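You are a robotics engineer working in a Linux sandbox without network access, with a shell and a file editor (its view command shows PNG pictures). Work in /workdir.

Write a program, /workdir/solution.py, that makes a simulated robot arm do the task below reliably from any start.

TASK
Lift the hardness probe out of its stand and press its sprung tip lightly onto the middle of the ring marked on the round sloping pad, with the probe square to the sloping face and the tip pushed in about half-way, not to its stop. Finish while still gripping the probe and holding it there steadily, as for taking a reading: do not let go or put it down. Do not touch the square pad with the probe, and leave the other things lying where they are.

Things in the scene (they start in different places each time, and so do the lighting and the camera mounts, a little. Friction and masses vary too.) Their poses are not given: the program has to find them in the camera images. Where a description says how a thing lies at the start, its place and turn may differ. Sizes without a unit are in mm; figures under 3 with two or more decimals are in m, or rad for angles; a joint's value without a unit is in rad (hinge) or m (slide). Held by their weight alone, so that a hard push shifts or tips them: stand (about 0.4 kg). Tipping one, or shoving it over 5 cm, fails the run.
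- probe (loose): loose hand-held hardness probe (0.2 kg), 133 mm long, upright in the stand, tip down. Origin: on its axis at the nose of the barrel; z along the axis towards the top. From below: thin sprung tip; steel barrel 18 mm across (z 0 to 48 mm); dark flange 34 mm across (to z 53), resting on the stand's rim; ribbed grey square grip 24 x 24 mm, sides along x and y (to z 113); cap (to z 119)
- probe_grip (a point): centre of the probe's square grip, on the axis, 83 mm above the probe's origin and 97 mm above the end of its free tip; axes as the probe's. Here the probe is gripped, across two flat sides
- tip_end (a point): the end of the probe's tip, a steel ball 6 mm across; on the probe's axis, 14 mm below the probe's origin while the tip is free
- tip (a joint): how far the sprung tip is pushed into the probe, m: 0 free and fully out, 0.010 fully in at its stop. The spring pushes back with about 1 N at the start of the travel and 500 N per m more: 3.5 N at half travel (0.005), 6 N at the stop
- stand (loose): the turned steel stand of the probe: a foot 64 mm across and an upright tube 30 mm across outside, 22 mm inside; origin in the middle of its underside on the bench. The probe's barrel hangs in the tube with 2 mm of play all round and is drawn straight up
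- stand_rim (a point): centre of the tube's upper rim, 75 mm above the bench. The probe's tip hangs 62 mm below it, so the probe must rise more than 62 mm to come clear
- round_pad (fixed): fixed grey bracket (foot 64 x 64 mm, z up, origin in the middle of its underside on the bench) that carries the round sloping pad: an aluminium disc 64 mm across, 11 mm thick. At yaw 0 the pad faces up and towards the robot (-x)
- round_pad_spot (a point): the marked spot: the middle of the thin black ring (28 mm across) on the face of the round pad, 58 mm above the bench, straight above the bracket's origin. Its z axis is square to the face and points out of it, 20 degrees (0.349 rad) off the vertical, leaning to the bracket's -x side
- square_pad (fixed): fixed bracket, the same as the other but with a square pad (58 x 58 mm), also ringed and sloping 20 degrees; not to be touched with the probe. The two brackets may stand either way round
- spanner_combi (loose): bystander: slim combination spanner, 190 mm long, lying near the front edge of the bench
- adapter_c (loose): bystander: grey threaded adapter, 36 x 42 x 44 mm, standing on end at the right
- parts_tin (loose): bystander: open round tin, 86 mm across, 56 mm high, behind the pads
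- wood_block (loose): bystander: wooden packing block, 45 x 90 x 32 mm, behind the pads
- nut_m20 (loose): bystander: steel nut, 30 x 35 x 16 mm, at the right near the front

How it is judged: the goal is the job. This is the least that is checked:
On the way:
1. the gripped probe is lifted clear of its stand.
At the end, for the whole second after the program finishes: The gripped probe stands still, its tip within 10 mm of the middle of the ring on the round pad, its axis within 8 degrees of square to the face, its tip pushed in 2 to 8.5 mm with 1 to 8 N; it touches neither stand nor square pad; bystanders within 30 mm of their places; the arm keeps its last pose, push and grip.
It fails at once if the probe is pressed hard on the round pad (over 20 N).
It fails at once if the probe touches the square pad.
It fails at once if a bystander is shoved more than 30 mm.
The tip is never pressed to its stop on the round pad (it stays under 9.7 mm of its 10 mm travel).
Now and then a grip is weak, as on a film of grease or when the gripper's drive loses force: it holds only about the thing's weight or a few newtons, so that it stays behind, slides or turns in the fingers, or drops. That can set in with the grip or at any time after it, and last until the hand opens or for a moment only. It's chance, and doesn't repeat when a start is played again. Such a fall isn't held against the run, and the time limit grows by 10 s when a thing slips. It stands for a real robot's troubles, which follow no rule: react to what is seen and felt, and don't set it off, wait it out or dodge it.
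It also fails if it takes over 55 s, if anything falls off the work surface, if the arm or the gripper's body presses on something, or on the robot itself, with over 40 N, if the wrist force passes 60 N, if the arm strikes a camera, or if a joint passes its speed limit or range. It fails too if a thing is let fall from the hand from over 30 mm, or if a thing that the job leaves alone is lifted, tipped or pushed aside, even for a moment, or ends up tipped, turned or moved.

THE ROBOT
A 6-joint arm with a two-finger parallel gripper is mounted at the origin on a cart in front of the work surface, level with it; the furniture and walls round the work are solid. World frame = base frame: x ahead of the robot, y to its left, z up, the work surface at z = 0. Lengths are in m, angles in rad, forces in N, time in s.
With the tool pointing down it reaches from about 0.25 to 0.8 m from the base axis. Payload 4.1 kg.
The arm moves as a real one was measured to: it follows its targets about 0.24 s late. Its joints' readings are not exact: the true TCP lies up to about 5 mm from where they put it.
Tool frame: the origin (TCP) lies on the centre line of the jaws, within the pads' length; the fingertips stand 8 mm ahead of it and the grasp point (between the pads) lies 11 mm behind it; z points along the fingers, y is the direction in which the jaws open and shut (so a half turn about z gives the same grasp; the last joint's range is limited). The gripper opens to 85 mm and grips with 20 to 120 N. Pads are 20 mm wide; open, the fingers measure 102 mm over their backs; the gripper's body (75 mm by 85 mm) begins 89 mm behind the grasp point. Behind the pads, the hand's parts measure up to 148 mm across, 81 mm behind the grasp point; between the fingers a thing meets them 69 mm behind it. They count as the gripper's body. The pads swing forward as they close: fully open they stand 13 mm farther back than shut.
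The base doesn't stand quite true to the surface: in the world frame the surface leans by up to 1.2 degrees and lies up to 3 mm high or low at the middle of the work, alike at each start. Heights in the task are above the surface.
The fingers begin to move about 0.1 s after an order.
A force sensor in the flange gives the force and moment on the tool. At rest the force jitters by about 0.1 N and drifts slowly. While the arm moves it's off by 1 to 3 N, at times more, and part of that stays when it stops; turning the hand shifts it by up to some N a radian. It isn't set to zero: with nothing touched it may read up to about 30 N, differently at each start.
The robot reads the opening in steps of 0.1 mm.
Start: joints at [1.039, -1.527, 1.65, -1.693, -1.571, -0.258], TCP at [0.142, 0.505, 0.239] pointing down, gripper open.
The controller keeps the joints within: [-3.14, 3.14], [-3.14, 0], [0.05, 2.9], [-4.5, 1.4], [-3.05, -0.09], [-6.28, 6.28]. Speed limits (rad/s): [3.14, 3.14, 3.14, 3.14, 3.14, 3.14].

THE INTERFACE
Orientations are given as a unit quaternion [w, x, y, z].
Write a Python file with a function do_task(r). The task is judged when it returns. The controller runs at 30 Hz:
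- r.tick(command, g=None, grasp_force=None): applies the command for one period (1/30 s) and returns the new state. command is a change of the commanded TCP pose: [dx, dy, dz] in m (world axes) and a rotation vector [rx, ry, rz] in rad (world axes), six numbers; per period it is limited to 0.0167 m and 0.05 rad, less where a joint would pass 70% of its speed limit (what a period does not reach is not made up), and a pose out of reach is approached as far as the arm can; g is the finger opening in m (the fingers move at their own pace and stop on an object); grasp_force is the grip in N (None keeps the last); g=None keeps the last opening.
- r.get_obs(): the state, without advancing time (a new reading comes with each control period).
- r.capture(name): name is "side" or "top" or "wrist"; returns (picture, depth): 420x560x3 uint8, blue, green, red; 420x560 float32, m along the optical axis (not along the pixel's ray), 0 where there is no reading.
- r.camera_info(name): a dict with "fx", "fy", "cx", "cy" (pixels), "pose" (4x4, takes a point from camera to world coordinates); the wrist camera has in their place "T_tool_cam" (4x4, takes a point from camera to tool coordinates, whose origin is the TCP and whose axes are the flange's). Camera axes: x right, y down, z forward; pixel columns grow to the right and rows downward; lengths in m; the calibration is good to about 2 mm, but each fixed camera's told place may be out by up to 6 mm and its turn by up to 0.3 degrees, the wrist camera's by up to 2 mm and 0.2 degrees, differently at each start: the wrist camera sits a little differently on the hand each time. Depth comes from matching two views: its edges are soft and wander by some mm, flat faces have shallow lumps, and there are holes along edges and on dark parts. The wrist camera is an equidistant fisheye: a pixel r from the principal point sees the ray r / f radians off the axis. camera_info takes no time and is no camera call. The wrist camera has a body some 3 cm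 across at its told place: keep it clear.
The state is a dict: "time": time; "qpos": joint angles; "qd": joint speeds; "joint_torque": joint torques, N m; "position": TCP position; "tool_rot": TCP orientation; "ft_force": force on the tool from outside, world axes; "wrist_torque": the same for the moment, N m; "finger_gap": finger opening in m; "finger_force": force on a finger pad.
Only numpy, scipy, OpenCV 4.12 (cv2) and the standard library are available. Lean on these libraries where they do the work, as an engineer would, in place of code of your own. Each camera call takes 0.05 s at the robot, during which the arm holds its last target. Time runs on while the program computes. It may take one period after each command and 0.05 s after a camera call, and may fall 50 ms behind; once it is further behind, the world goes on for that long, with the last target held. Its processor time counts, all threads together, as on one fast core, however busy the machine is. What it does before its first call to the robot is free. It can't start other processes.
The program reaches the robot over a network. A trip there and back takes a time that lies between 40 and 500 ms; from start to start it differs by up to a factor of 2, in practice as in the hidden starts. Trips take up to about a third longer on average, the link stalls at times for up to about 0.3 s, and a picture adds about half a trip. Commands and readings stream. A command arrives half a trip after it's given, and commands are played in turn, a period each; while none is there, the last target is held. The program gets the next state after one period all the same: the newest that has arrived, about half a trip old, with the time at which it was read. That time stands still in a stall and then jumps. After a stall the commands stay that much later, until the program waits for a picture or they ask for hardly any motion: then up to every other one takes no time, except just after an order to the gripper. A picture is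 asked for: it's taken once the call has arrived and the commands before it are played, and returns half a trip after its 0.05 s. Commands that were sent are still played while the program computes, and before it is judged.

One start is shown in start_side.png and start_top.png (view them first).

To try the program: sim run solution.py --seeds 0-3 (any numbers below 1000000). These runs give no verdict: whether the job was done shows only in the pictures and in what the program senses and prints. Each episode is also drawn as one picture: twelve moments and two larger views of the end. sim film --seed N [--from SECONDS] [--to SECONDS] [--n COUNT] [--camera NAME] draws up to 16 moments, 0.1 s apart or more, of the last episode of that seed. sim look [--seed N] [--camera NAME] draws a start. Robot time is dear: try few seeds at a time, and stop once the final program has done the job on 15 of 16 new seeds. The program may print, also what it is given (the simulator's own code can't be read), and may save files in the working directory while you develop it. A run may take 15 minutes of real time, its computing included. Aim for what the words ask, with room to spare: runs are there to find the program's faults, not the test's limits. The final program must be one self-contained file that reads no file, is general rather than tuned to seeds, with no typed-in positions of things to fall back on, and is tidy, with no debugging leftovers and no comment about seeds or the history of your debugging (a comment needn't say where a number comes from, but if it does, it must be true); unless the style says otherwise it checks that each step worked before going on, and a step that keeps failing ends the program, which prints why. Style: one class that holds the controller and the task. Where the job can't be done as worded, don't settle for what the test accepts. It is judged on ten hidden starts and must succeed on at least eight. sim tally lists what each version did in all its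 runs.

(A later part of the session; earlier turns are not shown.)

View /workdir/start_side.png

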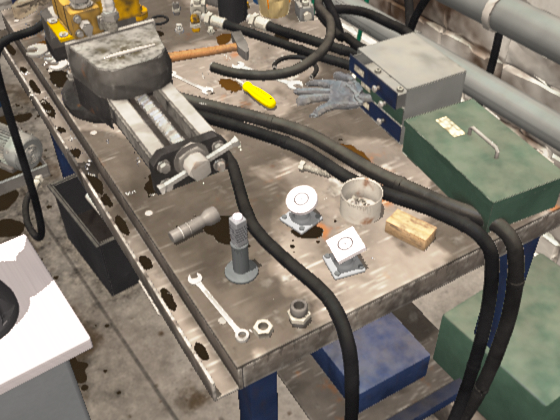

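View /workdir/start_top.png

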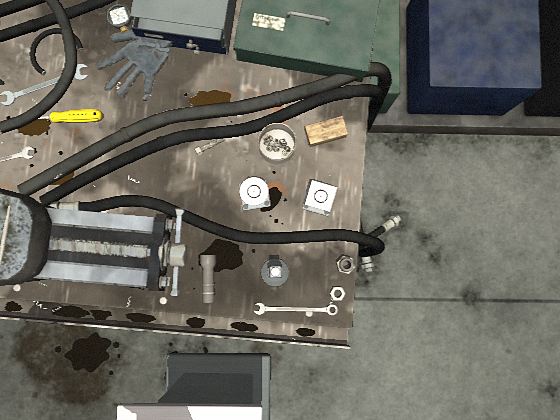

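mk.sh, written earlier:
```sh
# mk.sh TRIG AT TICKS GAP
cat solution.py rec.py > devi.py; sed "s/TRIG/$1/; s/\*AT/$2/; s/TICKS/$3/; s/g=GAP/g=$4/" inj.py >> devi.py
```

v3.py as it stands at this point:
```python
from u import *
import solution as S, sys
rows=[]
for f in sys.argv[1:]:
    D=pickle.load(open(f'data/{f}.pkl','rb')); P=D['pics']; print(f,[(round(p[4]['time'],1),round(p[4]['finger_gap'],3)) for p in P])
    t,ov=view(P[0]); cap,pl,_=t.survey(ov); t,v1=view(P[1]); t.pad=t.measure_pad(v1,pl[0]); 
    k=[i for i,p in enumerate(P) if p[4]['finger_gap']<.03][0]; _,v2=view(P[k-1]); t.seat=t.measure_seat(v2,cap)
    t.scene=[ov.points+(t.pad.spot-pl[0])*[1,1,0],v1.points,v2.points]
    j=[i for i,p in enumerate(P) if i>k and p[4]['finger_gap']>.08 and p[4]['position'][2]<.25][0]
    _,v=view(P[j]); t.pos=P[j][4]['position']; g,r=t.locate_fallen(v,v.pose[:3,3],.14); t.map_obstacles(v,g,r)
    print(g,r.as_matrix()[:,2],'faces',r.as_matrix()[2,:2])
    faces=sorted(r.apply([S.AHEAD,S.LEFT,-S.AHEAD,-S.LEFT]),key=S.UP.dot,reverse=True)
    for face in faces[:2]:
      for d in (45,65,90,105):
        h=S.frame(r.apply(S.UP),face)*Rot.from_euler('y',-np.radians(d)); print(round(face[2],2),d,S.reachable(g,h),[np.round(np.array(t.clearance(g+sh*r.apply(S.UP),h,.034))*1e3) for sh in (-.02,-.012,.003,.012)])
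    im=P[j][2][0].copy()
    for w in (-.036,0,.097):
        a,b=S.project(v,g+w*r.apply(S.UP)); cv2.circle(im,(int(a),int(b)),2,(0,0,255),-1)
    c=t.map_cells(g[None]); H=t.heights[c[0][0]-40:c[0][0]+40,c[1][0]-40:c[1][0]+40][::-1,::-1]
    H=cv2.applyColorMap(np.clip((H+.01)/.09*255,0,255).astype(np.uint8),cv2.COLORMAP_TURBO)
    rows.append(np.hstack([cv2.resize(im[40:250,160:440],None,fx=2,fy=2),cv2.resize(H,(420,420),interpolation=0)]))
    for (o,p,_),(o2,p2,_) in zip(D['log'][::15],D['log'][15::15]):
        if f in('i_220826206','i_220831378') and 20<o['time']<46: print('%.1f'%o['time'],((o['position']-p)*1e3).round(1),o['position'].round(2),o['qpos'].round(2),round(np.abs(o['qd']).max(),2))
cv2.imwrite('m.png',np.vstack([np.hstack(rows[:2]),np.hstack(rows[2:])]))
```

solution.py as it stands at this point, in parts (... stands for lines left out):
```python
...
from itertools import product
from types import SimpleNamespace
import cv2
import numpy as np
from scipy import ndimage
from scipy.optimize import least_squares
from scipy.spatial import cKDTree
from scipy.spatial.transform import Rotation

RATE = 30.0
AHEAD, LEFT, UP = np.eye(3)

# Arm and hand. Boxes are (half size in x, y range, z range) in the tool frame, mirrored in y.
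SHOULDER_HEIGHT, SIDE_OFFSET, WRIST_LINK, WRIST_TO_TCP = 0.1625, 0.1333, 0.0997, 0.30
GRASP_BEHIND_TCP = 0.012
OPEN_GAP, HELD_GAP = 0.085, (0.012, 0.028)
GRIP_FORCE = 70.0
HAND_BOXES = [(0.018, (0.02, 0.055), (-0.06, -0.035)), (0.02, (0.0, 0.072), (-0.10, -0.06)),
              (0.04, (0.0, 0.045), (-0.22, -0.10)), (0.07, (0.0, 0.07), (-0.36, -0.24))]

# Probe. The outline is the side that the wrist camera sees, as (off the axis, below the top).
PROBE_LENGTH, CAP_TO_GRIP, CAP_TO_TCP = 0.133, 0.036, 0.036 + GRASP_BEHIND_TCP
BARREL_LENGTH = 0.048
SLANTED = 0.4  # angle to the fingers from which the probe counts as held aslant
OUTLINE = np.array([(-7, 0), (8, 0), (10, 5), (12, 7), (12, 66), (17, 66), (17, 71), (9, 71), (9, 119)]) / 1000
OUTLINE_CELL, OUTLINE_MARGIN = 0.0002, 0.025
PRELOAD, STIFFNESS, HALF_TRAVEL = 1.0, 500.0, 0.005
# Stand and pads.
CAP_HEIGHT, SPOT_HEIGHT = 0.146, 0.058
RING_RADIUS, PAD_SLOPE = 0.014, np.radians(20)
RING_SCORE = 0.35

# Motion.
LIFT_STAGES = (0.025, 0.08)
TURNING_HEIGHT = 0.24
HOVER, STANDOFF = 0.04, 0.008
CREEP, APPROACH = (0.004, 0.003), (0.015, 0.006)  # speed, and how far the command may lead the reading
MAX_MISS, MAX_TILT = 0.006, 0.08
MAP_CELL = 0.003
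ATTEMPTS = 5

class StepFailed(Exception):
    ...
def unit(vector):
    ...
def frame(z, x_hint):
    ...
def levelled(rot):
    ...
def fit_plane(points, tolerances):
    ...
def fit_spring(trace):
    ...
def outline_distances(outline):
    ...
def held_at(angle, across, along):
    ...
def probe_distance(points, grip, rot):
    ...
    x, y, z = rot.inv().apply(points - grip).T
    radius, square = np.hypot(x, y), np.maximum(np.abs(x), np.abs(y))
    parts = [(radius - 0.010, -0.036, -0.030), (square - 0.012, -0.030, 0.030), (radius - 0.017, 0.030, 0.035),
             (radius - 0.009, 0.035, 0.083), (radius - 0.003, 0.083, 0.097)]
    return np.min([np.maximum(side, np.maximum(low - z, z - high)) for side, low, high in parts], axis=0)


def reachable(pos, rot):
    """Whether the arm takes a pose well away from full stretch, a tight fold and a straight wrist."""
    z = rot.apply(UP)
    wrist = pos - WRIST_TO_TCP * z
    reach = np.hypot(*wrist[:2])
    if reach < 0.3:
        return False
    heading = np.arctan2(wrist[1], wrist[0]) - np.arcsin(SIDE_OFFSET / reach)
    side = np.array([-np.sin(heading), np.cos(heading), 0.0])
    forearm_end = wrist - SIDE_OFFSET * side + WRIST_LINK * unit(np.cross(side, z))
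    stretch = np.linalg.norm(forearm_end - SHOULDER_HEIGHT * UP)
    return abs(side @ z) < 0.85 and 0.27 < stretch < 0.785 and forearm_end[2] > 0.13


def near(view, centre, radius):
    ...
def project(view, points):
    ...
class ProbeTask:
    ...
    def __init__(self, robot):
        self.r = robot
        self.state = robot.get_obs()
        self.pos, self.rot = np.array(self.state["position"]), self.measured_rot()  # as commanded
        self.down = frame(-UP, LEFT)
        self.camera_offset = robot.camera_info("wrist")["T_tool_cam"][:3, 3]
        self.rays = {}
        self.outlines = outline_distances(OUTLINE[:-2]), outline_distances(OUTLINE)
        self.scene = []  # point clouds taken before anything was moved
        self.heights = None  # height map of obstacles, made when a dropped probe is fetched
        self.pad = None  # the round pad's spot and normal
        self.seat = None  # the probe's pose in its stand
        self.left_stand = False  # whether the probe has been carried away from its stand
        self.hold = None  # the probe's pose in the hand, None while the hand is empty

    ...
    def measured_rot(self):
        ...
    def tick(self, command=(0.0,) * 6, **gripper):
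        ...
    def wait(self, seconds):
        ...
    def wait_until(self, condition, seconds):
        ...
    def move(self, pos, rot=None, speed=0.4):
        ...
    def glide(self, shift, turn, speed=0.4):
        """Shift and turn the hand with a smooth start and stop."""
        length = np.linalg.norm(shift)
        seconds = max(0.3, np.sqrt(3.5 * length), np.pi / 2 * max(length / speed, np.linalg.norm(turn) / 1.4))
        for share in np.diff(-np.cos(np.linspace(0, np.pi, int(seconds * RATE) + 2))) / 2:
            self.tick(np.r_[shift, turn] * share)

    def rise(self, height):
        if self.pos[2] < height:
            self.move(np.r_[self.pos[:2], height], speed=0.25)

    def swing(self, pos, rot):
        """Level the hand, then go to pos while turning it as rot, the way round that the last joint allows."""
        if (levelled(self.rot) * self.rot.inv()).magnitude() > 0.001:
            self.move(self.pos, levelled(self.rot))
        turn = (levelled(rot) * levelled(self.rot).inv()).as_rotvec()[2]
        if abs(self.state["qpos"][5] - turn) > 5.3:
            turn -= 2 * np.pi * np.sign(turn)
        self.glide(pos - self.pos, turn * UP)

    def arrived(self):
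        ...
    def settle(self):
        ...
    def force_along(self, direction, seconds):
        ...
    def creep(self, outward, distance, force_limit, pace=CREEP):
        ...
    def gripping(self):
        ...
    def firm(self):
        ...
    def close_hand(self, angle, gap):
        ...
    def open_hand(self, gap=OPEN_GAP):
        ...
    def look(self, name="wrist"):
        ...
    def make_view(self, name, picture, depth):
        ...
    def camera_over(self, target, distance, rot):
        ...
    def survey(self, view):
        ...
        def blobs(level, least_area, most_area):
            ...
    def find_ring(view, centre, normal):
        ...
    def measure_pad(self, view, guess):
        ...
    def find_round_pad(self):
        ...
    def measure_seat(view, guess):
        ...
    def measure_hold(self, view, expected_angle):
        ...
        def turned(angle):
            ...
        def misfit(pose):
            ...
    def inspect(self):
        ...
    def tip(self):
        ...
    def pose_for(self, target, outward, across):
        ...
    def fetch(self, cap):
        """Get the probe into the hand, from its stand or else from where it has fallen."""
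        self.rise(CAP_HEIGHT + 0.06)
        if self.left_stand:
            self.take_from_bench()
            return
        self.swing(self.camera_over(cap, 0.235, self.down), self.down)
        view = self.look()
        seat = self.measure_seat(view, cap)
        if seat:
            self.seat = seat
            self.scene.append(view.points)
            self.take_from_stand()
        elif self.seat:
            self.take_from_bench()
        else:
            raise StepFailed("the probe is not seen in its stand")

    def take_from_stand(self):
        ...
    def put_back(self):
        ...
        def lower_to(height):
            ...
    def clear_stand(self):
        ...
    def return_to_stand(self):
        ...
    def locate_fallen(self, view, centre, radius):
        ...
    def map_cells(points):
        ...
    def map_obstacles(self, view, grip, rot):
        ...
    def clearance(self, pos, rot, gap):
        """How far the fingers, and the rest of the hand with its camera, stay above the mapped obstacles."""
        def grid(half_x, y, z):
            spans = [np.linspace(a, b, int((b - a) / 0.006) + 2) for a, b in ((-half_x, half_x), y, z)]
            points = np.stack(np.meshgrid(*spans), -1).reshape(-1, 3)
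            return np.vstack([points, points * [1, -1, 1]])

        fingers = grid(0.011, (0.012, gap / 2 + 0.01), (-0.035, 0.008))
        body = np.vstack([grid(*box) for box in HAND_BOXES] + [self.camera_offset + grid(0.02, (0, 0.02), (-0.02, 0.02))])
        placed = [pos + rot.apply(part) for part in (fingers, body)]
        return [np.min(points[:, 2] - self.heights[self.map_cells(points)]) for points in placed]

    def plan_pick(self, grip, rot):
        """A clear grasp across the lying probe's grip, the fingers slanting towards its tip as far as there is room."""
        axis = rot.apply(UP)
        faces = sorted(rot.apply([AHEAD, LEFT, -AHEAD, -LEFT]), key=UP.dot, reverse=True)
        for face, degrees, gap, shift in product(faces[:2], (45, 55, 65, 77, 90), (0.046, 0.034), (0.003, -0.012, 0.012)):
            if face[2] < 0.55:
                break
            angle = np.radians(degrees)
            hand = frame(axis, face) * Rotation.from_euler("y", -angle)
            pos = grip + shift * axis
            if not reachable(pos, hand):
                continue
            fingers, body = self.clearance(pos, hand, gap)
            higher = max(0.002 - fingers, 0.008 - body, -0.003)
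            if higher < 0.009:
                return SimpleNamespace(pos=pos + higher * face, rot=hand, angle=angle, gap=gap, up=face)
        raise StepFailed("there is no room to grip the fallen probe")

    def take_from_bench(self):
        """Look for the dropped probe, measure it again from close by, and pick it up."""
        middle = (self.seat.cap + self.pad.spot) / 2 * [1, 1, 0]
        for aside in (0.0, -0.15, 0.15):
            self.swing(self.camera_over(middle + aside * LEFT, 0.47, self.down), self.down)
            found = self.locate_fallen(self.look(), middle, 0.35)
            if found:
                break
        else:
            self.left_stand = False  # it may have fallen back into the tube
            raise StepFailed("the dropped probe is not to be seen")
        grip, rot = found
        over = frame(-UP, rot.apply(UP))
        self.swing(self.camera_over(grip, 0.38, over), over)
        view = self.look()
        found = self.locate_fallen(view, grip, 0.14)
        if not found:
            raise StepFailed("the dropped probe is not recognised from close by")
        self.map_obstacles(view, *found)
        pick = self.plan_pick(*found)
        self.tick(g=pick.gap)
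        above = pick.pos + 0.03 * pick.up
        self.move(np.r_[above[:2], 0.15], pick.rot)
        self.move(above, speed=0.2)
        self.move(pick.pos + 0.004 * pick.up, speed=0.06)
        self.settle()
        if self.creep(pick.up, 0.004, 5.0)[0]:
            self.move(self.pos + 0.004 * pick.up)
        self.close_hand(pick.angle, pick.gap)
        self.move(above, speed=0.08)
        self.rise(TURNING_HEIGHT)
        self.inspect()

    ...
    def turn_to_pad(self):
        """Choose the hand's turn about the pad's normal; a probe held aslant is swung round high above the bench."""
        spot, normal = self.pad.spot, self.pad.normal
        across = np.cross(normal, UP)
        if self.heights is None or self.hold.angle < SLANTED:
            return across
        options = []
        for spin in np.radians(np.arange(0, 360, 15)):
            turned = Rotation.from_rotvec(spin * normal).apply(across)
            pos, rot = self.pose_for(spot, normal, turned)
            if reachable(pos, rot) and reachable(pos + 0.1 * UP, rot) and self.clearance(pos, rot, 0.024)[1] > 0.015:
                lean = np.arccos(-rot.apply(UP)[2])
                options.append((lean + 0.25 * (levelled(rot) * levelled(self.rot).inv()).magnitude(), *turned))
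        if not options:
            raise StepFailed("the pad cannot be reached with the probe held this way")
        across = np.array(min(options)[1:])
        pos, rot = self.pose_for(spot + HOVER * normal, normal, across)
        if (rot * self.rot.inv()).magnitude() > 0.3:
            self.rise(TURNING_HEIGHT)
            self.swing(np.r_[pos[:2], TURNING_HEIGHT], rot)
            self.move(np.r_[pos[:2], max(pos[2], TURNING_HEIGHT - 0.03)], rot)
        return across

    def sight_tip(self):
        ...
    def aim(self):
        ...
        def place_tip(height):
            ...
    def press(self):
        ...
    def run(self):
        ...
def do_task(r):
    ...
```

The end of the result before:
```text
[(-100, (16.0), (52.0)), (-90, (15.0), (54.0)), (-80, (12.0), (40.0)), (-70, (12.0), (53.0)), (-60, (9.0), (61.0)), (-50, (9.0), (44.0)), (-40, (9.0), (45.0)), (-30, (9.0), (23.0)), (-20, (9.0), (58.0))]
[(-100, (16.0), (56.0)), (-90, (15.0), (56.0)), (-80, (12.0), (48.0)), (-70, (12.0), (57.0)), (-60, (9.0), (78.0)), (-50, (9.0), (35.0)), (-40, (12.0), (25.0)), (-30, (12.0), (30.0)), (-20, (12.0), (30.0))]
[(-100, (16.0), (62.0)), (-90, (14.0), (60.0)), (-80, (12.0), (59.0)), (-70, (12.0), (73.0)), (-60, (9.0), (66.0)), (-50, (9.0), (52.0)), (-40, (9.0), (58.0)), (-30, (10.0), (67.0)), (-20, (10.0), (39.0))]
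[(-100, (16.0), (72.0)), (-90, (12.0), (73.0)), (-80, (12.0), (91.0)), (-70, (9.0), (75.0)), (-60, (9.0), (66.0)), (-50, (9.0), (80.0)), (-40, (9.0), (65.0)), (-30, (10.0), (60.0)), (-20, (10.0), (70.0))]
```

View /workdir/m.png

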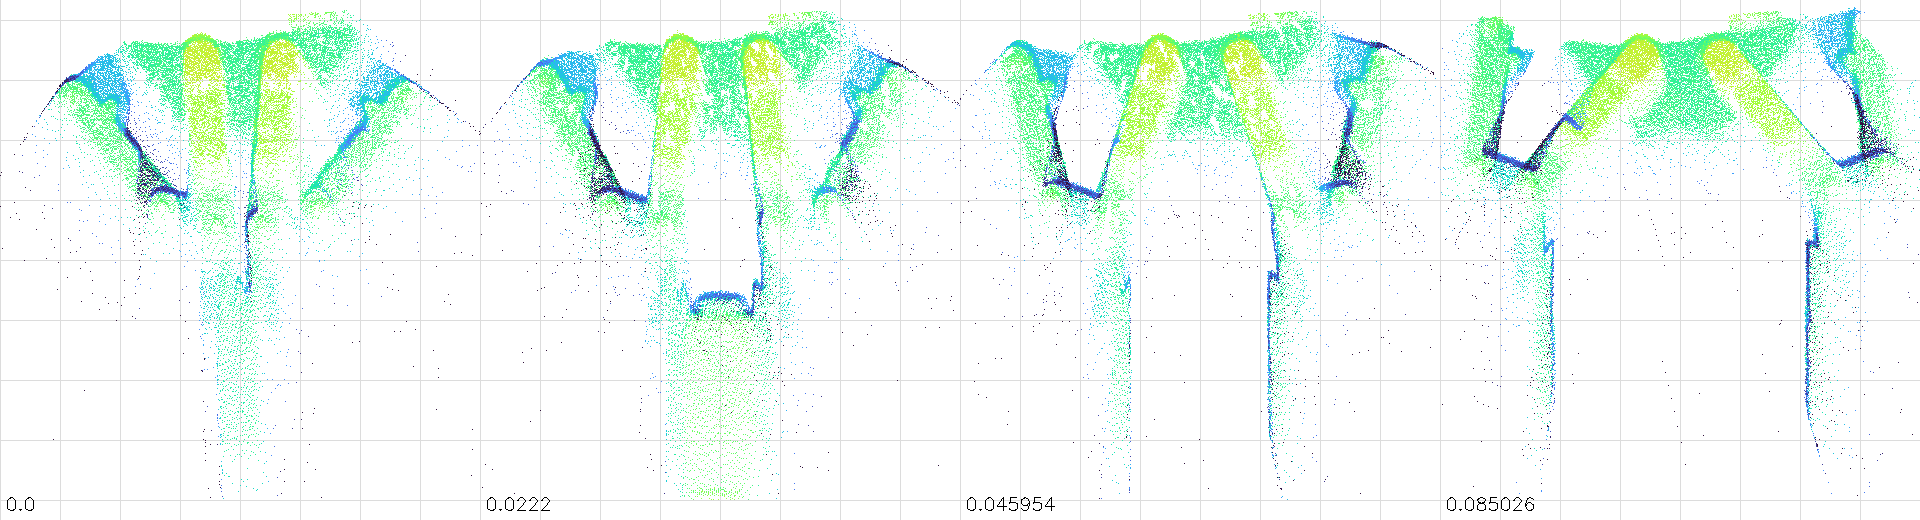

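```bash
cd /workdir; python3 - <<'E'
s=open('solution.py').read()
a=s.index("HAND_BOXES = ["); b=s.index("# Probe. The outline")
s=s[:a]+'''HAND_BOXES = [(0.014, (0.015, 0.04), (-0.072, -0.035)), (0.02, (0.0, 0.06), (-0.10, -0.072)),
              (0.04, (0.0, 0.045), (-0.22, -0.10)), (0.02, (0.045, 0.072), (-0.14, -0.10)),
              (0.07, (0.0, 0.07), (-0.36, -0.24))]

'''+s[b:]
s=s.replace("Boxes are (half size in x, y range, z range) in the tool frame, mirrored in y.","The boxes enclose the half-open hand behind the pads; see box_points.")
s=s.replace("TURNING_HEIGHT = 0.24","LEANING_HEIGHT, TURNING_HEIGHT = 0.10, 0.24")
a=s.index("        def grid(half_x"); b=s.index("        placed = [")
s=s[:a]+'''        fingers = box_points(0.011, (0.012, gap / 2 + 0.01), (-0.035, 0.008), 0.005)
'''+s[b:]
s=s.replace("for part in (fingers, body)]","for part in (fingers, self.body)]")
s=s.replace('''def reachable(''','''def box_points(half_x, y, z, step):
    """Points that fill a box of the tool frame, given by its ranges, and its mirror image in y."""
    spans = [np.linspace(low, high, int((high - low) / step) + 2) for low, high in ((-half_x, half_x), y, z)]
    points = np.stack(np.meshgrid(*spans), -1).reshape(-1, 3)
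    return np.vstack([points, points * [1, -1, 1]])


def reachable(''')
s=s.replace('''        self.rays = {}
''','''        self.body = np.vstack([box_points(*box, 0.012) for box in HAND_BOXES]
                              + [self.camera_offset + box_points(0.02, (0, 0.02), (-0.02, 0.02), 0.01)])
        self.rays = {}
''')
a=s.index("        faces = sorted(rot.apply"); b=s.index('        raise StepFailed("there is no room')
s=s[:a]+'''        faces = [face for face in rot.apply([AHEAD, LEFT, -AHEAD, -LEFT]) if face[2] > 0.55]
        for roll, face, degrees, gap, shift in product((0, -0.2, 0.2), faces, (45, 55, 65, 77, 90), (0.046, 0.036),
                                                       (0.003, -0.01, 0.012, -0.018)):
            angle, up = np.radians(degrees), Rotation.from_rotvec(roll * axis).apply(face)
            pos, hand = grip + shift * axis, frame(axis, up) * Rotation.from_euler("y", -angle)
            if reachable(pos, hand) and reachable(np.r_[pos[:2], LEANING_HEIGHT], hand):
                fingers, body = self.clearance(pos, hand, gap)
                higher = max(0.002 - fingers, 0.006 - body, -0.003)
                if higher < 0.009:
                    return SimpleNamespace(pos=pos + higher * up, rot=hand, angle=angle, gap=gap, up=up)
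'''+s[b:]
s=s.replace("self.move(np.r_[above[:2], 0.15], pick.rot)","self.move(np.r_[above[:2], LEANING_HEIGHT], pick.rot)")
s=s.replace('''        self.rise(TURNING_HEIGHT)
        self.inspect()
''','''        self.rise(LEANING_HEIGHT)
        self.rise(TURNING_HEIGHT)
        self.inspect()
''')
s=s.replace('''    def rise(self, height):
        if self.pos[2] < height:
            self.move(np.r_[self.pos[:2], height], speed=0.25)
''','''    def rise(self, height):
        if self.pos[2] < height:
            self.move(np.r_[self.pos[:2], height], speed=0.25)

    def rise_level(self, height):
        """Rise clear of low things, then on to a height while levelling the hand, which may lean out of reach there."""
        self.rise(LEANING_HEIGHT)
        self.move(np.r_[self.pos[:2], max(height, self.pos[2])], levelled(self.rot), speed=0.25)
''')
s=s.replace('''        self.rise(LEANING_HEIGHT)
        self.rise(TURNING_HEIGHT)
''','''        self.rise_level(TURNING_HEIGHT)
''')
s=s.replace('''        """Level the hand, then go to pos while turning it as rot, the way round that the last joint allows."""
        if (levelled(self.rot) * self.rot.inv()).magnitude() > 0.001:
            self.move(self.pos, levelled(self.rot))
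''','''        """Take the level hand to pos while turning its jaws as in rot, the way round that the last joint allows."""
''')
s=s.replace("self.rise(CAP_HEIGHT + 0.06)","self.rise_level(CAP_HEIGHT + 0.06)")
s=s.replace('''            self.rise(TURNING_HEIGHT)
            self.swing''','''            self.rise_level(TURNING_HEIGHT)
            self.swing''')
s=s.replace('''        self.move(np.r_[self.pos[:2], max(height, self.pos[2])], levelled(self.rot), speed=0.25)
''','''        pos, rot = np.r_[self.pos[:2], max(height, self.pos[2])], levelled(self.rot)
        if pos[2] > self.pos[2] + 0.001 or (rot * self.rot.inv()).magnitude() > 0.001:
            self.move(pos, rot, speed=0.25)
''')
s=s.replace("reachable(pos + 0.1 * UP, rot)","reachable(np.r_[pos[:2], TURNING_HEIGHT], rot)")
open('solution.py','w').write(s)
E
sh mk.sh "np.linalg.norm((s.p-s.gripped)[:2])>s.at" "0.01,0.19" 12 0.028; sim run devi.py --seeds 28-31 | grep -v drawn
```

```text
seed 28: ran (42.93 s, 0.47 s of it while the program computed)
  peaks (forces smoothed over 0.04 s; joint_speed as a share of its limit): {'wrist_N': 5.91, 'joint_speed': 0.47}
  printed:
    inject [ 0.492 -0.184  0.196] 13.3
    At 15.1 s: the probe is no longer between the fingers.
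    Holding: tip 5.1 mm in with 3.7 N, 1.6 mm off the spot, 0.0 degrees off square.
    data/i_220972621.pkl
seed 29: ran (52.82 s, 0.63 s of it while the program computed)
  peaks (forces smoothed over 0.04 s; joint_speed as a share of its limit): {'wrist_N': 5.27, 'joint_speed': 0.45}
  printed:
    inject [ 0.517 -0.131  0.192] 14.975
    At 16.6 s: the probe is no longer between the fingers.
    Holding: tip 4.8 mm in with 3.4 N, 1.0 mm off the spot, 0.1 degrees off square.
    data/i_220980569.pkl
seed 30: ran (52.55 s, 0.35 s of it while the program computed)
  peaks (forces smoothed over 0.04 s; joint_speed as a share of its limit): {'wrist_N': 5.41, 'joint_speed': 0.44}
  printed:
    At 13.0 s: the grip was weak as the probe was lifted.
    inject [ 0.578 -0.187  0.178] 21.8833
    At 23.1 s: the probe is no longer between the fingers.
    Holding: tip 5.0 mm in with 3.5 N, 1.3 mm off the spot, 0.2 degrees off square.
    data/i_221014423.pkl
seed 31: ran (51.95 s, 0.68 s of it while the program computed)
  peaks (forces smoothed over 0.04 s; joint_speed as a share of its limit): {'wrist_N': 5.61, 'joint_speed': 0.45}
  printed:
    inject [ 0.494 -0.199  0.199] 14.6333
    At 16.7 s: the probe is no longer between the fingers.
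    Holding: tip 4.8 mm in with 3.3 N, 1.1 mm off the spot, 0.1 degrees off square.
    data/i_220988778.pkl
4 run
```

```bash
cd /workdir; python3 - <<'E'
s=open('v3.py').read()
a=s.index("    faces=sorted"); s=s[:a]+'''    try: k=t.plan_pick(g,r); print('PICK',k.pos-g,np.degrees(k.angle),k.gap,k.up)
    except Exception as e: print('PICK',e)
'''
open('v5.py','w').write(s)
E
python3 v5.py i_220817603 i_220807789 i_220826206 i_220831378 | grep PICK; python3 -m pyflakes solution.py 2>&1 | head; awk 'length>125' solution.py; wc -l solution.py; sed -n '1,50p;150,260p' solution.py; sed -n '/# ---- the stand/,/# ---- a dropped/p;/# ---- the task/,$p' solution.py
```

```text
PICK [-0.0011 -0.0027  0.0071] 77.0 0.036 [-0.1554  0.0449  0.9868]
PICK [0.0102 0.0006 0.0031] 65.0 0.046 [ 0.052  -0.0222  0.9984]
PICK [-0.0023  0.0017  0.0028] 65.0 0.046 [ 0.0633 -0.0061  0.998 ]
PICK [-0.0026 -0.0007  0.0052] 55.0 0.046 [0.0457 0.0484 0.9978]
            if reachable(pos, rot) and reachable(np.r_[pos[:2], TURNING_HEIGHT], rot) and self.clearance(pos, rot, 0.024)[1] > 0.015:
770 solution.py
"""Lift the hardness probe out of its stand and press its tip half-way in on the round pad.

The top camera gives rough places. The wrist camera then measures the pad, the probe, and the
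probe's pose in the hand. The depth of the press is felt, using the law of the tip's spring.
A probe that slips is gripped afresh, and one that drops is looked for and picked up again.
"""
from itertools import product
from types import SimpleNamespace

import cv2
import numpy as np
from scipy import ndimage
from scipy.optimize import least_squares
from scipy.spatial import cKDTree
from scipy.spatial.transform import Rotation

RATE = 30.0
AHEAD, LEFT, UP = np.eye(3)

# Arm and hand. The boxes enclose the half-open hand behind the pads; see box_points.
SHOULDER_HEIGHT, SIDE_OFFSET, WRIST_LINK, WRIST_TO_TCP = 0.1625, 0.1333, 0.0997, 0.30
GRASP_BEHIND_TCP = 0.012
OPEN_GAP, HELD_GAP = 0.085, (0.012, 0.028)
GRIP_FORCE = 70.0
HAND_BOXES = [(0.014, (0.015, 0.04), (-0.072, -0.035)), (0.02, (0.0, 0.06), (-0.10, -0.072)),
              (0.04, (0.0, 0.045), (-0.22, -0.10)), (0.02, (0.045, 0.072), (-0.14, -0.10)),
              (0.07, (0.0, 0.07), (-0.36, -0.24))]

# Probe. The outline is the side that the wrist camera sees, as (off the axis, below the top).
PROBE_LENGTH, CAP_TO_GRIP, CAP_TO_TCP = 0.133, 0.036, 0.036 + GRASP_BEHIND_TCP
BARREL_LENGTH = 0.048
SLANTED = 0.4  # angle to the fingers from which the probe counts as held aslant
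OUTLINE = np.array([(-7, 0), (8, 0), (10, 5), (12, 7), (12, 66), (17, 66), (17, 71), (9, 71), (9, 119)]) / 1000
OUTLINE_CELL, OUTLINE_MARGIN = 0.0002, 0.025
PRELOAD, STIFFNESS, HALF_TRAVEL = 1.0, 500.0, 0.005

# Stand and pads.
CAP_HEIGHT, SPOT_HEIGHT = 0.146, 0.058
RING_RADIUS, PAD_SLOPE = 0.014, np.radians(20)
RING_SCORE = 0.35

# Motion.
LIFT_STAGES = (0.025, 0.08)
LEANING_HEIGHT, TURNING_HEIGHT = 0.10, 0.24
HOVER, STANDOFF = 0.04, 0.008
CREEP, APPROACH = (0.004, 0.003), (0.015, 0.006)  # speed, and how far the command may lead the reading
MAX_MISS, MAX_TILT = 0.006, 0.08
MAP_CELL = 0.003
ATTEMPTS = 5

    x, y = local[..., 0] / local[..., 2], local[..., 1] / local[..., 2]
    radius = np.hypot(x, y) + 1e-9
    scale = np.arctan(radius) / radius if view.fisheye else 1.0
    info = view.info
    return ((info["cx"] + info["fx"] * x * scale).astype(np.float32),
            (info["cy"] + info["fy"] * y * scale).astype(np.float32))


class ProbeTask:
    """The controller and the task."""

    def __init__(self, robot):
        self.r = robot
        self.state = robot.get_obs()
        self.pos, self.rot = np.array(self.state["position"]), self.measured_rot()  # as commanded
        self.down = frame(-UP, LEFT)
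        self.camera_offset = robot.camera_info("wrist")["T_tool_cam"][:3, 3]
        self.body = np.vstack([box_points(*box, 0.012) for box in HAND_BOXES]
                              + [self.camera_offset + box_points(0.02, (0, 0.02), (-0.02, 0.02), 0.01)])
        self.rays = {}
        self.outlines = outline_distances(OUTLINE[:-2]), outline_distances(OUTLINE)
        self.scene = []  # point clouds taken before anything was moved
        self.heights = None  # height map of obstacles, made when a dropped probe is fetched
        self.pad = None  # the round pad's spot and normal
        self.seat = None  # the probe's pose in its stand
        self.left_stand = False  # whether the probe has been carried away from its stand
        self.hold = None  # the probe's pose in the hand, None while the hand is empty

    # ---- motion and touch

    def measured_rot(self):
        return Rotation.from_quat(self.state["tool_rot"], scalar_first=True)

    def tick(self, command=(0.0,) * 6, **gripper):
        command = np.array(command)
        self.state = self.r.tick(command, **gripper)
        self.pos = self.pos + command[:3]
        self.rot = Rotation.from_rotvec(command[3:]) * self.rot

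    def wait(self, seconds):
        for _ in range(round(seconds * RATE)):
            self.tick()

    def wait_until(self, condition, seconds):
        for _ in range(round(seconds * RATE)):
            if condition():
                return True
            self.tick()
        return False

    def move(self, pos, rot=None, speed=0.4):
        turn = np.zeros(3) if rot is None else (rot * self.rot.inv()).as_rotvec()
        self.glide(pos - self.pos, turn, speed)

    def glide(self, shift, turn, speed=0.4):
        """Shift and turn the hand with a smooth start and stop."""
        length = np.linalg.norm(shift)
        seconds = max(0.3, np.sqrt(3.5 * length), np.pi / 2 * max(length / speed, np.linalg.norm(turn) / 1.4))
        for share in np.diff(-np.cos(np.linspace(0, np.pi, int(seconds * RATE) + 2))) / 2:
            self.tick(np.r_[shift, turn] * share)

    def rise(self, height):
        if self.pos[2] < height:
            self.move(np.r_[self.pos[:2], height], speed=0.25)

    def rise_level(self, height):
        """Rise clear of low things, then on to a height while levelling the hand, which may lean out of reach there."""
        self.rise(LEANING_HEIGHT)
        pos, rot = np.r_[self.pos[:2], max(height, self.pos[2])], levelled(self.rot)
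        if pos[2] > self.pos[2] + 0.001 or (rot * self.rot.inv()).magnitude() > 0.001:
            self.move(pos, rot, speed=0.25)

    def swing(self, pos, rot):
        """Take the level hand to pos while turning its jaws as in rot, the way round that the last joint allows."""
        turn = (levelled(rot) * levelled(self.rot).inv()).as_rotvec()[2]
        if abs(self.state["qpos"][5] - turn) > 5.3:
            turn -= 2 * np.pi * np.sign(turn)
        self.glide(pos - self.pos, turn * UP)

    def arrived(self):
        return (np.linalg.norm(self.state["position"] - self.pos) < 0.0015
                and (self.measured_rot() * self.rot.inv()).magnitude() < 0.01
                and np.abs(self.state["qd"]).max() < 0.02)

    def settle(self):
        if not self.wait_until(self.arrived, 3):
            self.pos, self.rot = np.array(self.state["position"]), self.measured_rot()
            raise StepFailed("the arm did not reach its target")

    def force_along(self, direction, seconds):
        readings = []
        for _ in range(round(seconds * RATE)):
            self.tick()
            readings.append(self.state["ft_force"] @ direction)
        return np.mean(readings)

    def creep(self, outward, distance, force_limit, pace=CREEP):
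        """Advance against outward until a force is felt. Gives whether one was, and (travel, force) readings.

        The command never leads the last reading by much, which bounds the overshoot at any network delay.
        """
        start, (speed, lead) = self.pos, pace
        zero = self.force_along(outward, 0.4)
        trace = [(0.0, zero)] * 4
        for _ in range(round(10 * RATE)):
            travel, ordered = (start - self.state["position"]) @ outward, (start - self.pos) @ outward
            trace.append((travel, self.state["ft_force"] @ outward))
            if np.median([force for _, force in trace[-5:]]) - zero > force_limit:
                return True, trace
            if travel > distance - 0.001:
                break
    # ---- the stand

    def fetch(self, cap):
        """Get the probe into the hand, from its stand or else from where it has fallen."""
        self.rise_level(CAP_HEIGHT + 0.06)
        if self.left_stand:
            self.take_from_bench()
            return
        self.swing(self.camera_over(cap, 0.235, self.down), self.down)
        view = self.look()
        seat = self.measure_seat(view, cap)
        if seat:
            self.seat = seat
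            self.scene.append(view.points)
            self.take_from_stand()
        elif self.seat:
            self.take_from_bench()
        else:
            raise StepFailed("the probe is not seen in its stand")

    def take_from_stand(self):
        """Grip the standing probe and draw it out; put it back if it moves in the fingers."""
        seat = self.seat
        self.move(seat.cap + 0.025 * seat.axis, frame(-seat.axis, seat.side))
        self.wait(0.2)
        self.move(seat.cap - CAP_TO_TCP * seat.axis, speed=0.15)
        self.settle()
        self.close_hand(0.0, OPEN_GAP)
        for rise in LIFT_STAGES:
            self.move(self.pos + rise * seat.axis, speed=0.15)
            self.inspect()
            if abs(self.hold.cap[2] + CAP_TO_TCP) > 0.004 or abs(self.hold.angle) > 0.08 or not self.firm():
                self.put_back()
                raise StepFailed("the grip was weak as the probe was lifted")
        self.left_stand = True

    def put_back(self):
        """Lower the probe, held over its stand, into the tube, feeling for the rim, and let go."""
        seat = self.seat

        def lower_to(height):
            self.move(*self.pose_for(seat.tip + height * seat.axis, seat.axis, seat.side), speed=0.1)
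            self.settle()

        if abs(self.hold.angle) < 0.04 and abs(self.hold.cap[0]) < 0.003:
            self.hold = held_at(0.0, 0.0, self.hold.cap[2])  # it has only slid, so it goes back the way it came out
        if (self.tip() - seat.tip) @ seat.axis > BARREL_LENGTH:
            lower_to(BARREL_LENGTH + 0.003)
            if self.creep(seat.axis, 0.007, 4.0)[0]:
                lower_to(sum(LIFT_STAGES))
                raise StepFailed("the probe does not enter its stand")
        lower_to(0.002)
        self.left_stand = False
        self.open_hand()

    def clear_stand(self):
        """Finish a lift that was broken off, so that the tip is above the rim before it moves sideways."""
        if not self.left_stand:
            self.rise(self.pos[2] + self.seat.tip[2] + sum(LIFT_STAGES) - self.tip()[2])
            self.left_stand = True

    def return_to_stand(self):
        seat = self.seat
        self.rise(self.pos[2] + 0.06)
        self.move(*self.pose_for(seat.tip + sum(LIFT_STAGES) * seat.axis, seat.axis, seat.side), speed=0.25)
        self.inspect()
        self.put_back()

    # ---- a dropped probe
    # ---- the task

    def run(self):
        cap, failed_presses = None, 0
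        for _ in range(ATTEMPTS):
            try:
                if cap is None:
                    cap = self.find_round_pad()
                if self.hold and failed_presses:
                    self.move(self.pos + 0.025 * self.pad.normal, speed=0.1)
                if self.hold and not self.gripping():
                    self.open_hand()
                if self.hold:
                    self.inspect()
                    if failed_presses == 2 and self.hold.angle < SLANTED:
                        failed_presses = 0
                        self.return_to_stand()
                    else:
                        self.clear_stand()
                if not self.hold:
                    failed_presses = 0
                    self.fetch(cap)
                failed_presses += 1
                self.press()
                return
            except StepFailed as error:
                print("At %.1f s: %s." % (self.state["time"], error))
        print("Stopped: the job failed %d times, for the reasons above." % ATTEMPTS)


def do_task(r):
    ProbeTask(r).run()
```

```bash
cd /workdir; python3 - <<'E'
s=open('solution.py').read()
s=s.replace('''            if reachable(pos, rot) and reachable(np.r_[pos[:2], TURNING_HEIGHT], rot) and self.clearance(pos, rot, 0.024)[1] > 0.015:
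''','''            in_reach = reachable(pos, rot) and reachable(np.r_[pos[:2], TURNING_HEIGHT], rot)
            if in_reach and self.clearance(pos, rot, HELD_GAP[1])[1] > 0.015:
''')
open('solution.py','w').write(s)
E
sim run solution.py --seeds 100-107
```

```text
seed 100: ran (26.01 s)
  peaks (forces smoothed over 0.04 s; joint_speed as a share of its limit): {'wrist_N': 5.37, 'joint_speed': 0.4}
  printed:
    Holding: tip 5.1 mm in with 3.6 N, 1.3 mm off the spot, 0.4 degrees off square.
seed 101: ran (26.41 s)
  peaks (forces smoothed over 0.04 s; joint_speed as a share of its limit): {'wrist_N': 5.6, 'joint_speed': 0.42}
  printed:
    Holding: tip 4.8 mm in with 3.3 N, 1.0 mm off the spot, 0.3 degrees off square.
seed 102: ran (26.69 s)
  peaks (forces smoothed over 0.04 s; joint_speed as a share of its limit): {'wrist_N': 4.86, 'joint_speed': 0.38}
  printed:
    Holding: tip 5.0 mm in with 3.5 N, 0.5 mm off the spot, 0.0 degrees off square.
seed 103: ran (28.44 s, 0.05 s of it while the program computed)
  peaks (forces smoothed over 0.04 s; joint_speed as a share of its limit): {'wrist_N': 6.41, 'joint_speed': 0.37}
  printed:
    Holding: tip 5.1 mm in with 3.6 N, 0.3 mm off the spot, 0.2 degrees off square.
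seed 104: ran (28.8 s)
  peaks (forces smoothed over 0.04 s; joint_speed as a share of its limit): {'wrist_N': 4.96, 'joint_speed': 0.42}
  printed:
    Holding: tip 4.5 mm in with 3.0 N, 1.5 mm off the spot, 0.1 degrees off square.
seed 105: ran (27.7 s)
  peaks (forces smoothed over 0.04 s; joint_speed as a share of its limit): {'wrist_N': 5.68, 'joint_speed': 0.38}
  printed:
    Holding: tip 4.8 mm in with 3.3 N, 1.2 mm off the spot, 0.7 degrees off square.
seed 106: ran (33.42 s)
  peaks (forces smoothed over 0.04 s; joint_speed as a share of its limit): {'wrist_N': 5.02, 'joint_speed': 0.41}
  printed:
    At 13.0 s: the grip was weak as the probe was lifted.
    Holding: tip 4.9 mm in with 3.4 N, 2.5 mm off the spot, 1.3 degrees off square.
seed 107: ran (28.78 s)
  peaks (forces smoothed over 0.04 s; joint_speed as a share of its limit): {'wrist_N': 4.43, 'joint_speed': 0.4}
  printed:
    Holding: tip 4.8 mm in with 3.4 N, 1.7 mm off the spot, 0.7 degrees off square.
seed 100 drawn, picture: /workdir/pics/film_41_100.png
seed 101 drawn, picture: /workdir/pics/film_41_101.png
seed 102 drawn, picture: /workdir/pics/film_41_102.png
seed 103 drawn, picture: /workdir/pics/film_41_103.png
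seed 104 drawn, picture: /workdir/pics/film_41_104.png
seed 105 drawn, picture: /workdir/pics/film_41_105.png
seed 106 drawn, picture: /workdir/pics/film_41_106.png
seed 107 drawn, picture: /workdir/pics/film_41_107.png
8 run
```

```bash
cd /workdir; sim run solution.py --seeds 108-115 | grep -v drawn; python3 - <<'E'
import cv2,glob,numpy as np
T=[]
for s in range(100,116):
    im=cv2.imread(glob.glob(f'pics/film_*_{s}.png')[0]); h=im.shape[0]
    a=cv2.resize(im[h-450+170:h-450+300,255:375],None,fx=2,fy=2,interpolation=cv2.INTER_CUBIC)
    b=cv2.resize(im[450+60:450+190,900+90:900+220],(260,260),interpolation=cv2.INTER_CUBIC)
    t=np.hstack([a,b]); t=np.clip(t*1.3,0,255).astype(np.uint8); cv2.putText(t,str(s),(3,18),0,.6,(0,255,255),2); T.append(t)
cv2.imwrite('m.png',np.vstack([np.hstack(T[i:i+4]) for i in range(0,16,4)]))
E
sim tally | tail -30
```

View /workdir/m.png

```text
seed 108: ran (26.62 s, 0.05 s of it while the program computed)
  peaks (forces smoothed over 0.04 s; joint_speed as a share of its limit): {'wrist_N': 4.86, 'joint_speed': 0.37}
  printed:
    Holding: tip 5.0 mm in with 3.6 N, 2.2 mm off the spot, 0.8 degrees off square.
seed 109: ran (28.69 s, 0.05 s of it while the program computed)
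  peaks (forces smoothed over 0.04 s; joint_speed as a share of its limit): {'wrist_N': 5.35, 'joint_speed': 0.41}
  printed:
    Holding: tip 5.0 mm in with 3.6 N, 0.8 mm off the spot, 0.4 degrees off square.
seed 110: ran (26.45 s)
  peaks (forces smoothed over 0.04 s; joint_speed as a share of its limit): {'wrist_N': 5.45, 'joint_speed': 0.42}
  printed:
    Holding: tip 4.9 mm in with 3.4 N, 0.6 mm off the spot, 0.3 degrees off square.
seed 111: ran (28.45 s)
  peaks (forces smoothed over 0.04 s; joint_speed as a share of its limit): {'wrist_N': 5.3, 'joint_speed': 0.42}
  printed:
    Holding: tip 4.8 mm in with 3.3 N, 1.0 mm off the spot, 0.3 degrees off square.
seed 112: ran (27.88 s)
  peaks (forces smoothed over 0.04 s; joint_speed as a share of its limit): {'wrist_N': 5.6, 'joint_speed': 0.38}
  printed:
    Holding: tip 4.7 mm in with 3.2 N, 1.8 mm off the spot, 0.6 degrees off square.
seed 113: ran (27.11 s)
  peaks (forces smoothed over 0.04 s; joint_speed as a share of its limit): {'wrist_N': 5.55, 'joint_speed': 0.37}
  printed:
    Holding: tip 5.0 mm in with 3.5 N, 0.7 mm off the spot, 0.3 degrees off square.
seed 114: ran (26.46 s)
  peaks (forces smoothed over 0.04 s; joint_speed as a share of its limit): {'wrist_N': 4.84, 'joint_speed': 0.39}
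  printed:
    Holding: tip 5.1 mm in with 3.6 N, 0.5 mm off the spot, 0.3 degrees off square.
seed 115: ran (28.33 s)
  peaks (forces smoothed over 0.04 s; joint_speed as a share of its limit): {'wrist_N': 4.93, 'joint_speed': 0.4}
  printed:
    Holding: tip 4.8 mm in with 3.3 N, 1.6 mm off the spot, 0.4 degrees off square.
8 run
versions 1-2: 4 runs
version 3, dev.py: 3 runs, on seeds 3-5; peak wrist force 5 N, highest fall 0 mm, largest shift of a thing to be left alone 0 mm
version 4, dev.py: 8 runs, on seeds 6-13; peak wrist force 6 N, highest fall 0 mm, largest shift of a thing to be left alone 0 mm
version 5, devi.py: 2 runs, on seeds 20-21; peak wrist force 9 N, highest fall 69 mm, largest shift of a thing to be left alone 0 mm
version 6, devi.py: 1 runs, on seeds 22; peak wrist force 5 N, highest fall 0 mm, largest shift of a thing to be left alone 0 mm
version 7, devi.py: 1 runs, on seeds 23; peak wrist force 8 N, highest fall 2 mm, largest shift of a thing to be left alone 0 mm
version 8, devi.py: 1 runs, on seeds 24; peak wrist force 6 N, highest fall 0 mm, largest shift of a thing to be left alone 0 mm
version 9, devi.py: 2 runs, on seeds 25-26; peak wrist force 60 N, highest fall 15 mm, largest shift of a thing to be left alone 0 mm
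version 10, devi.py: 2 runs, on seeds 25-26; peak wrist force 5 N, highest fall 0 mm, largest shift of a thing to be left alone 0 mm
version 11, devi.py: 1 runs, on seeds 27; peak wrist force 6 N, highest fall 0 mm, largest shift of a thing to be left alone 0 mm
version 12, devi.py: 4 runs, on seeds 28-31; peak wrist force 6 N, highest fall 81 mm, largest shift of a thing to be left alone 8 mm
version 13, devi.py: 4 runs, on seeds 28-31; peak wrist force 6 N, highest fall 84 mm, largest shift of a thing to be left alone 0 mm
version 14, solution.py as it stands: 16 runs, on seeds 100-115; peak wrist force 6 N, highest fall 0 mm, largest shift of a thing to be left alone 0 mm
```

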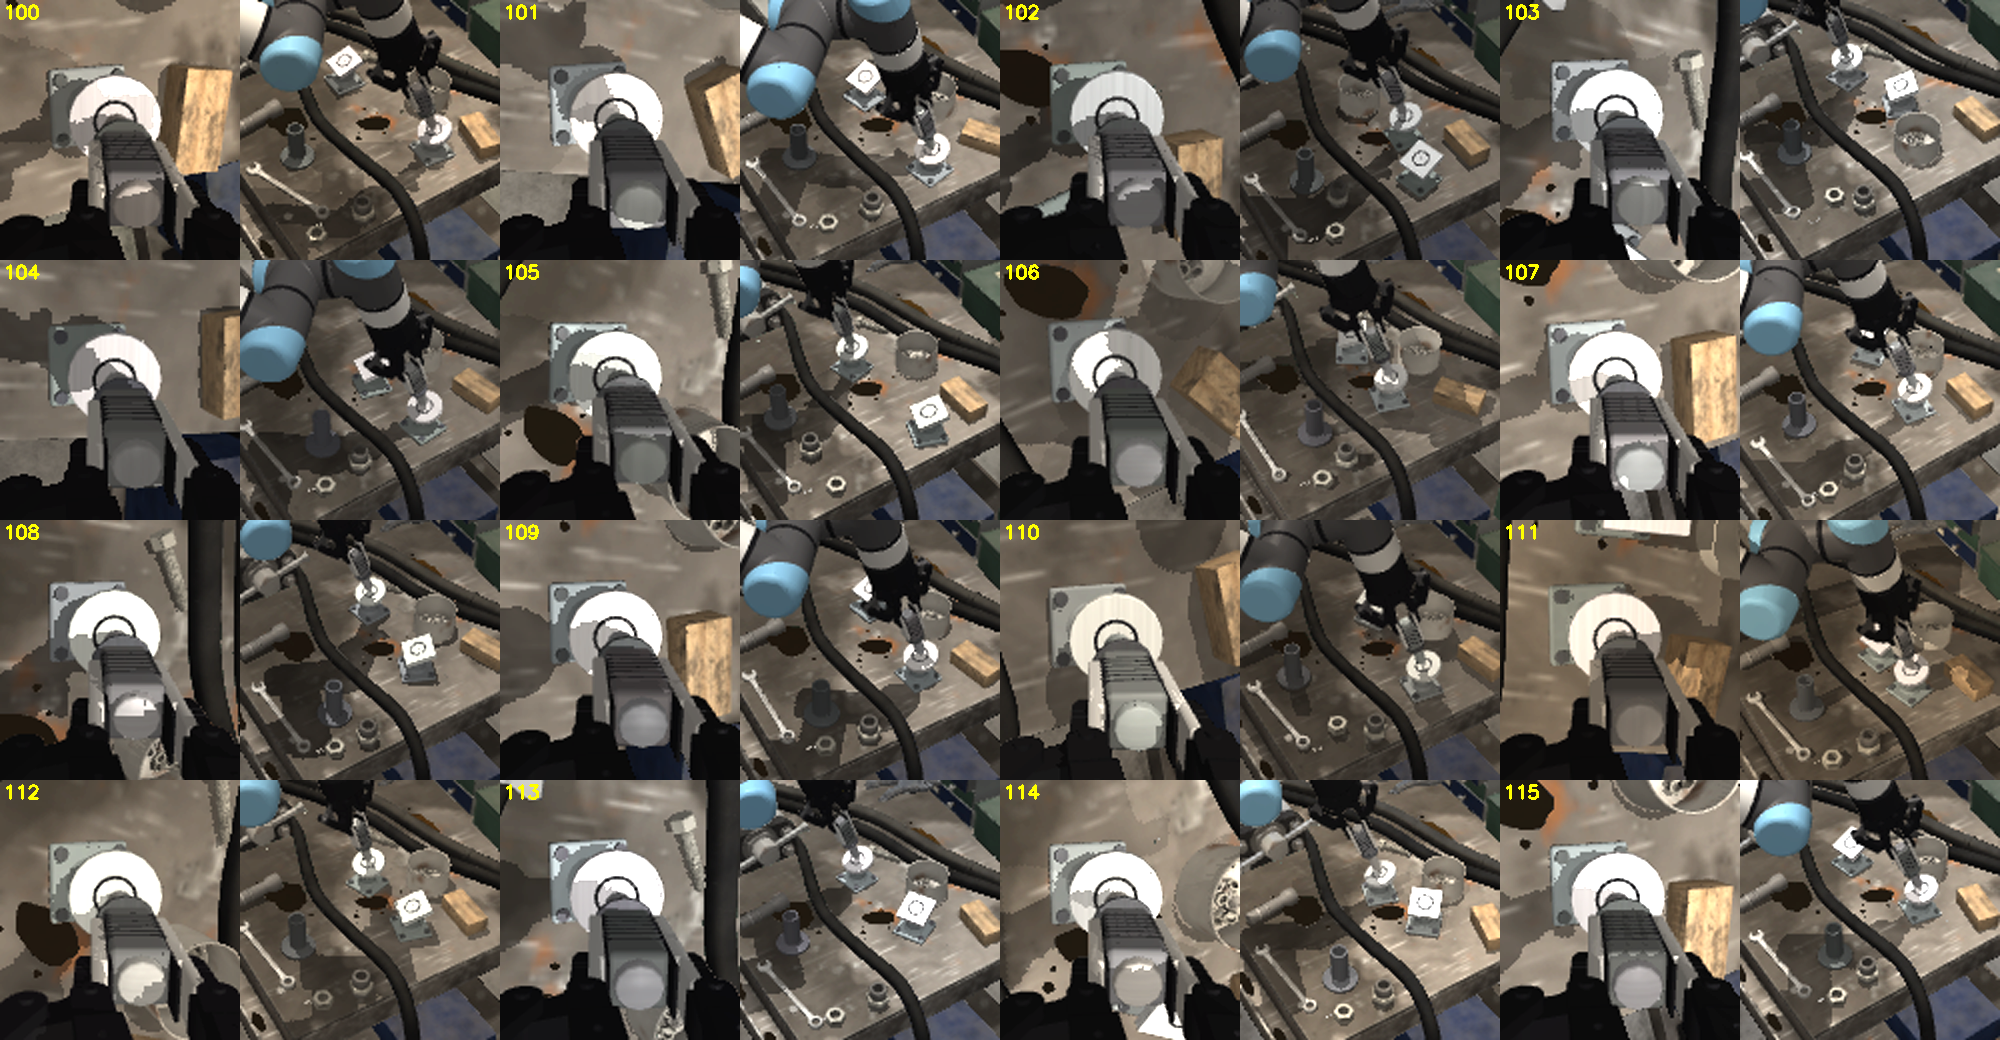

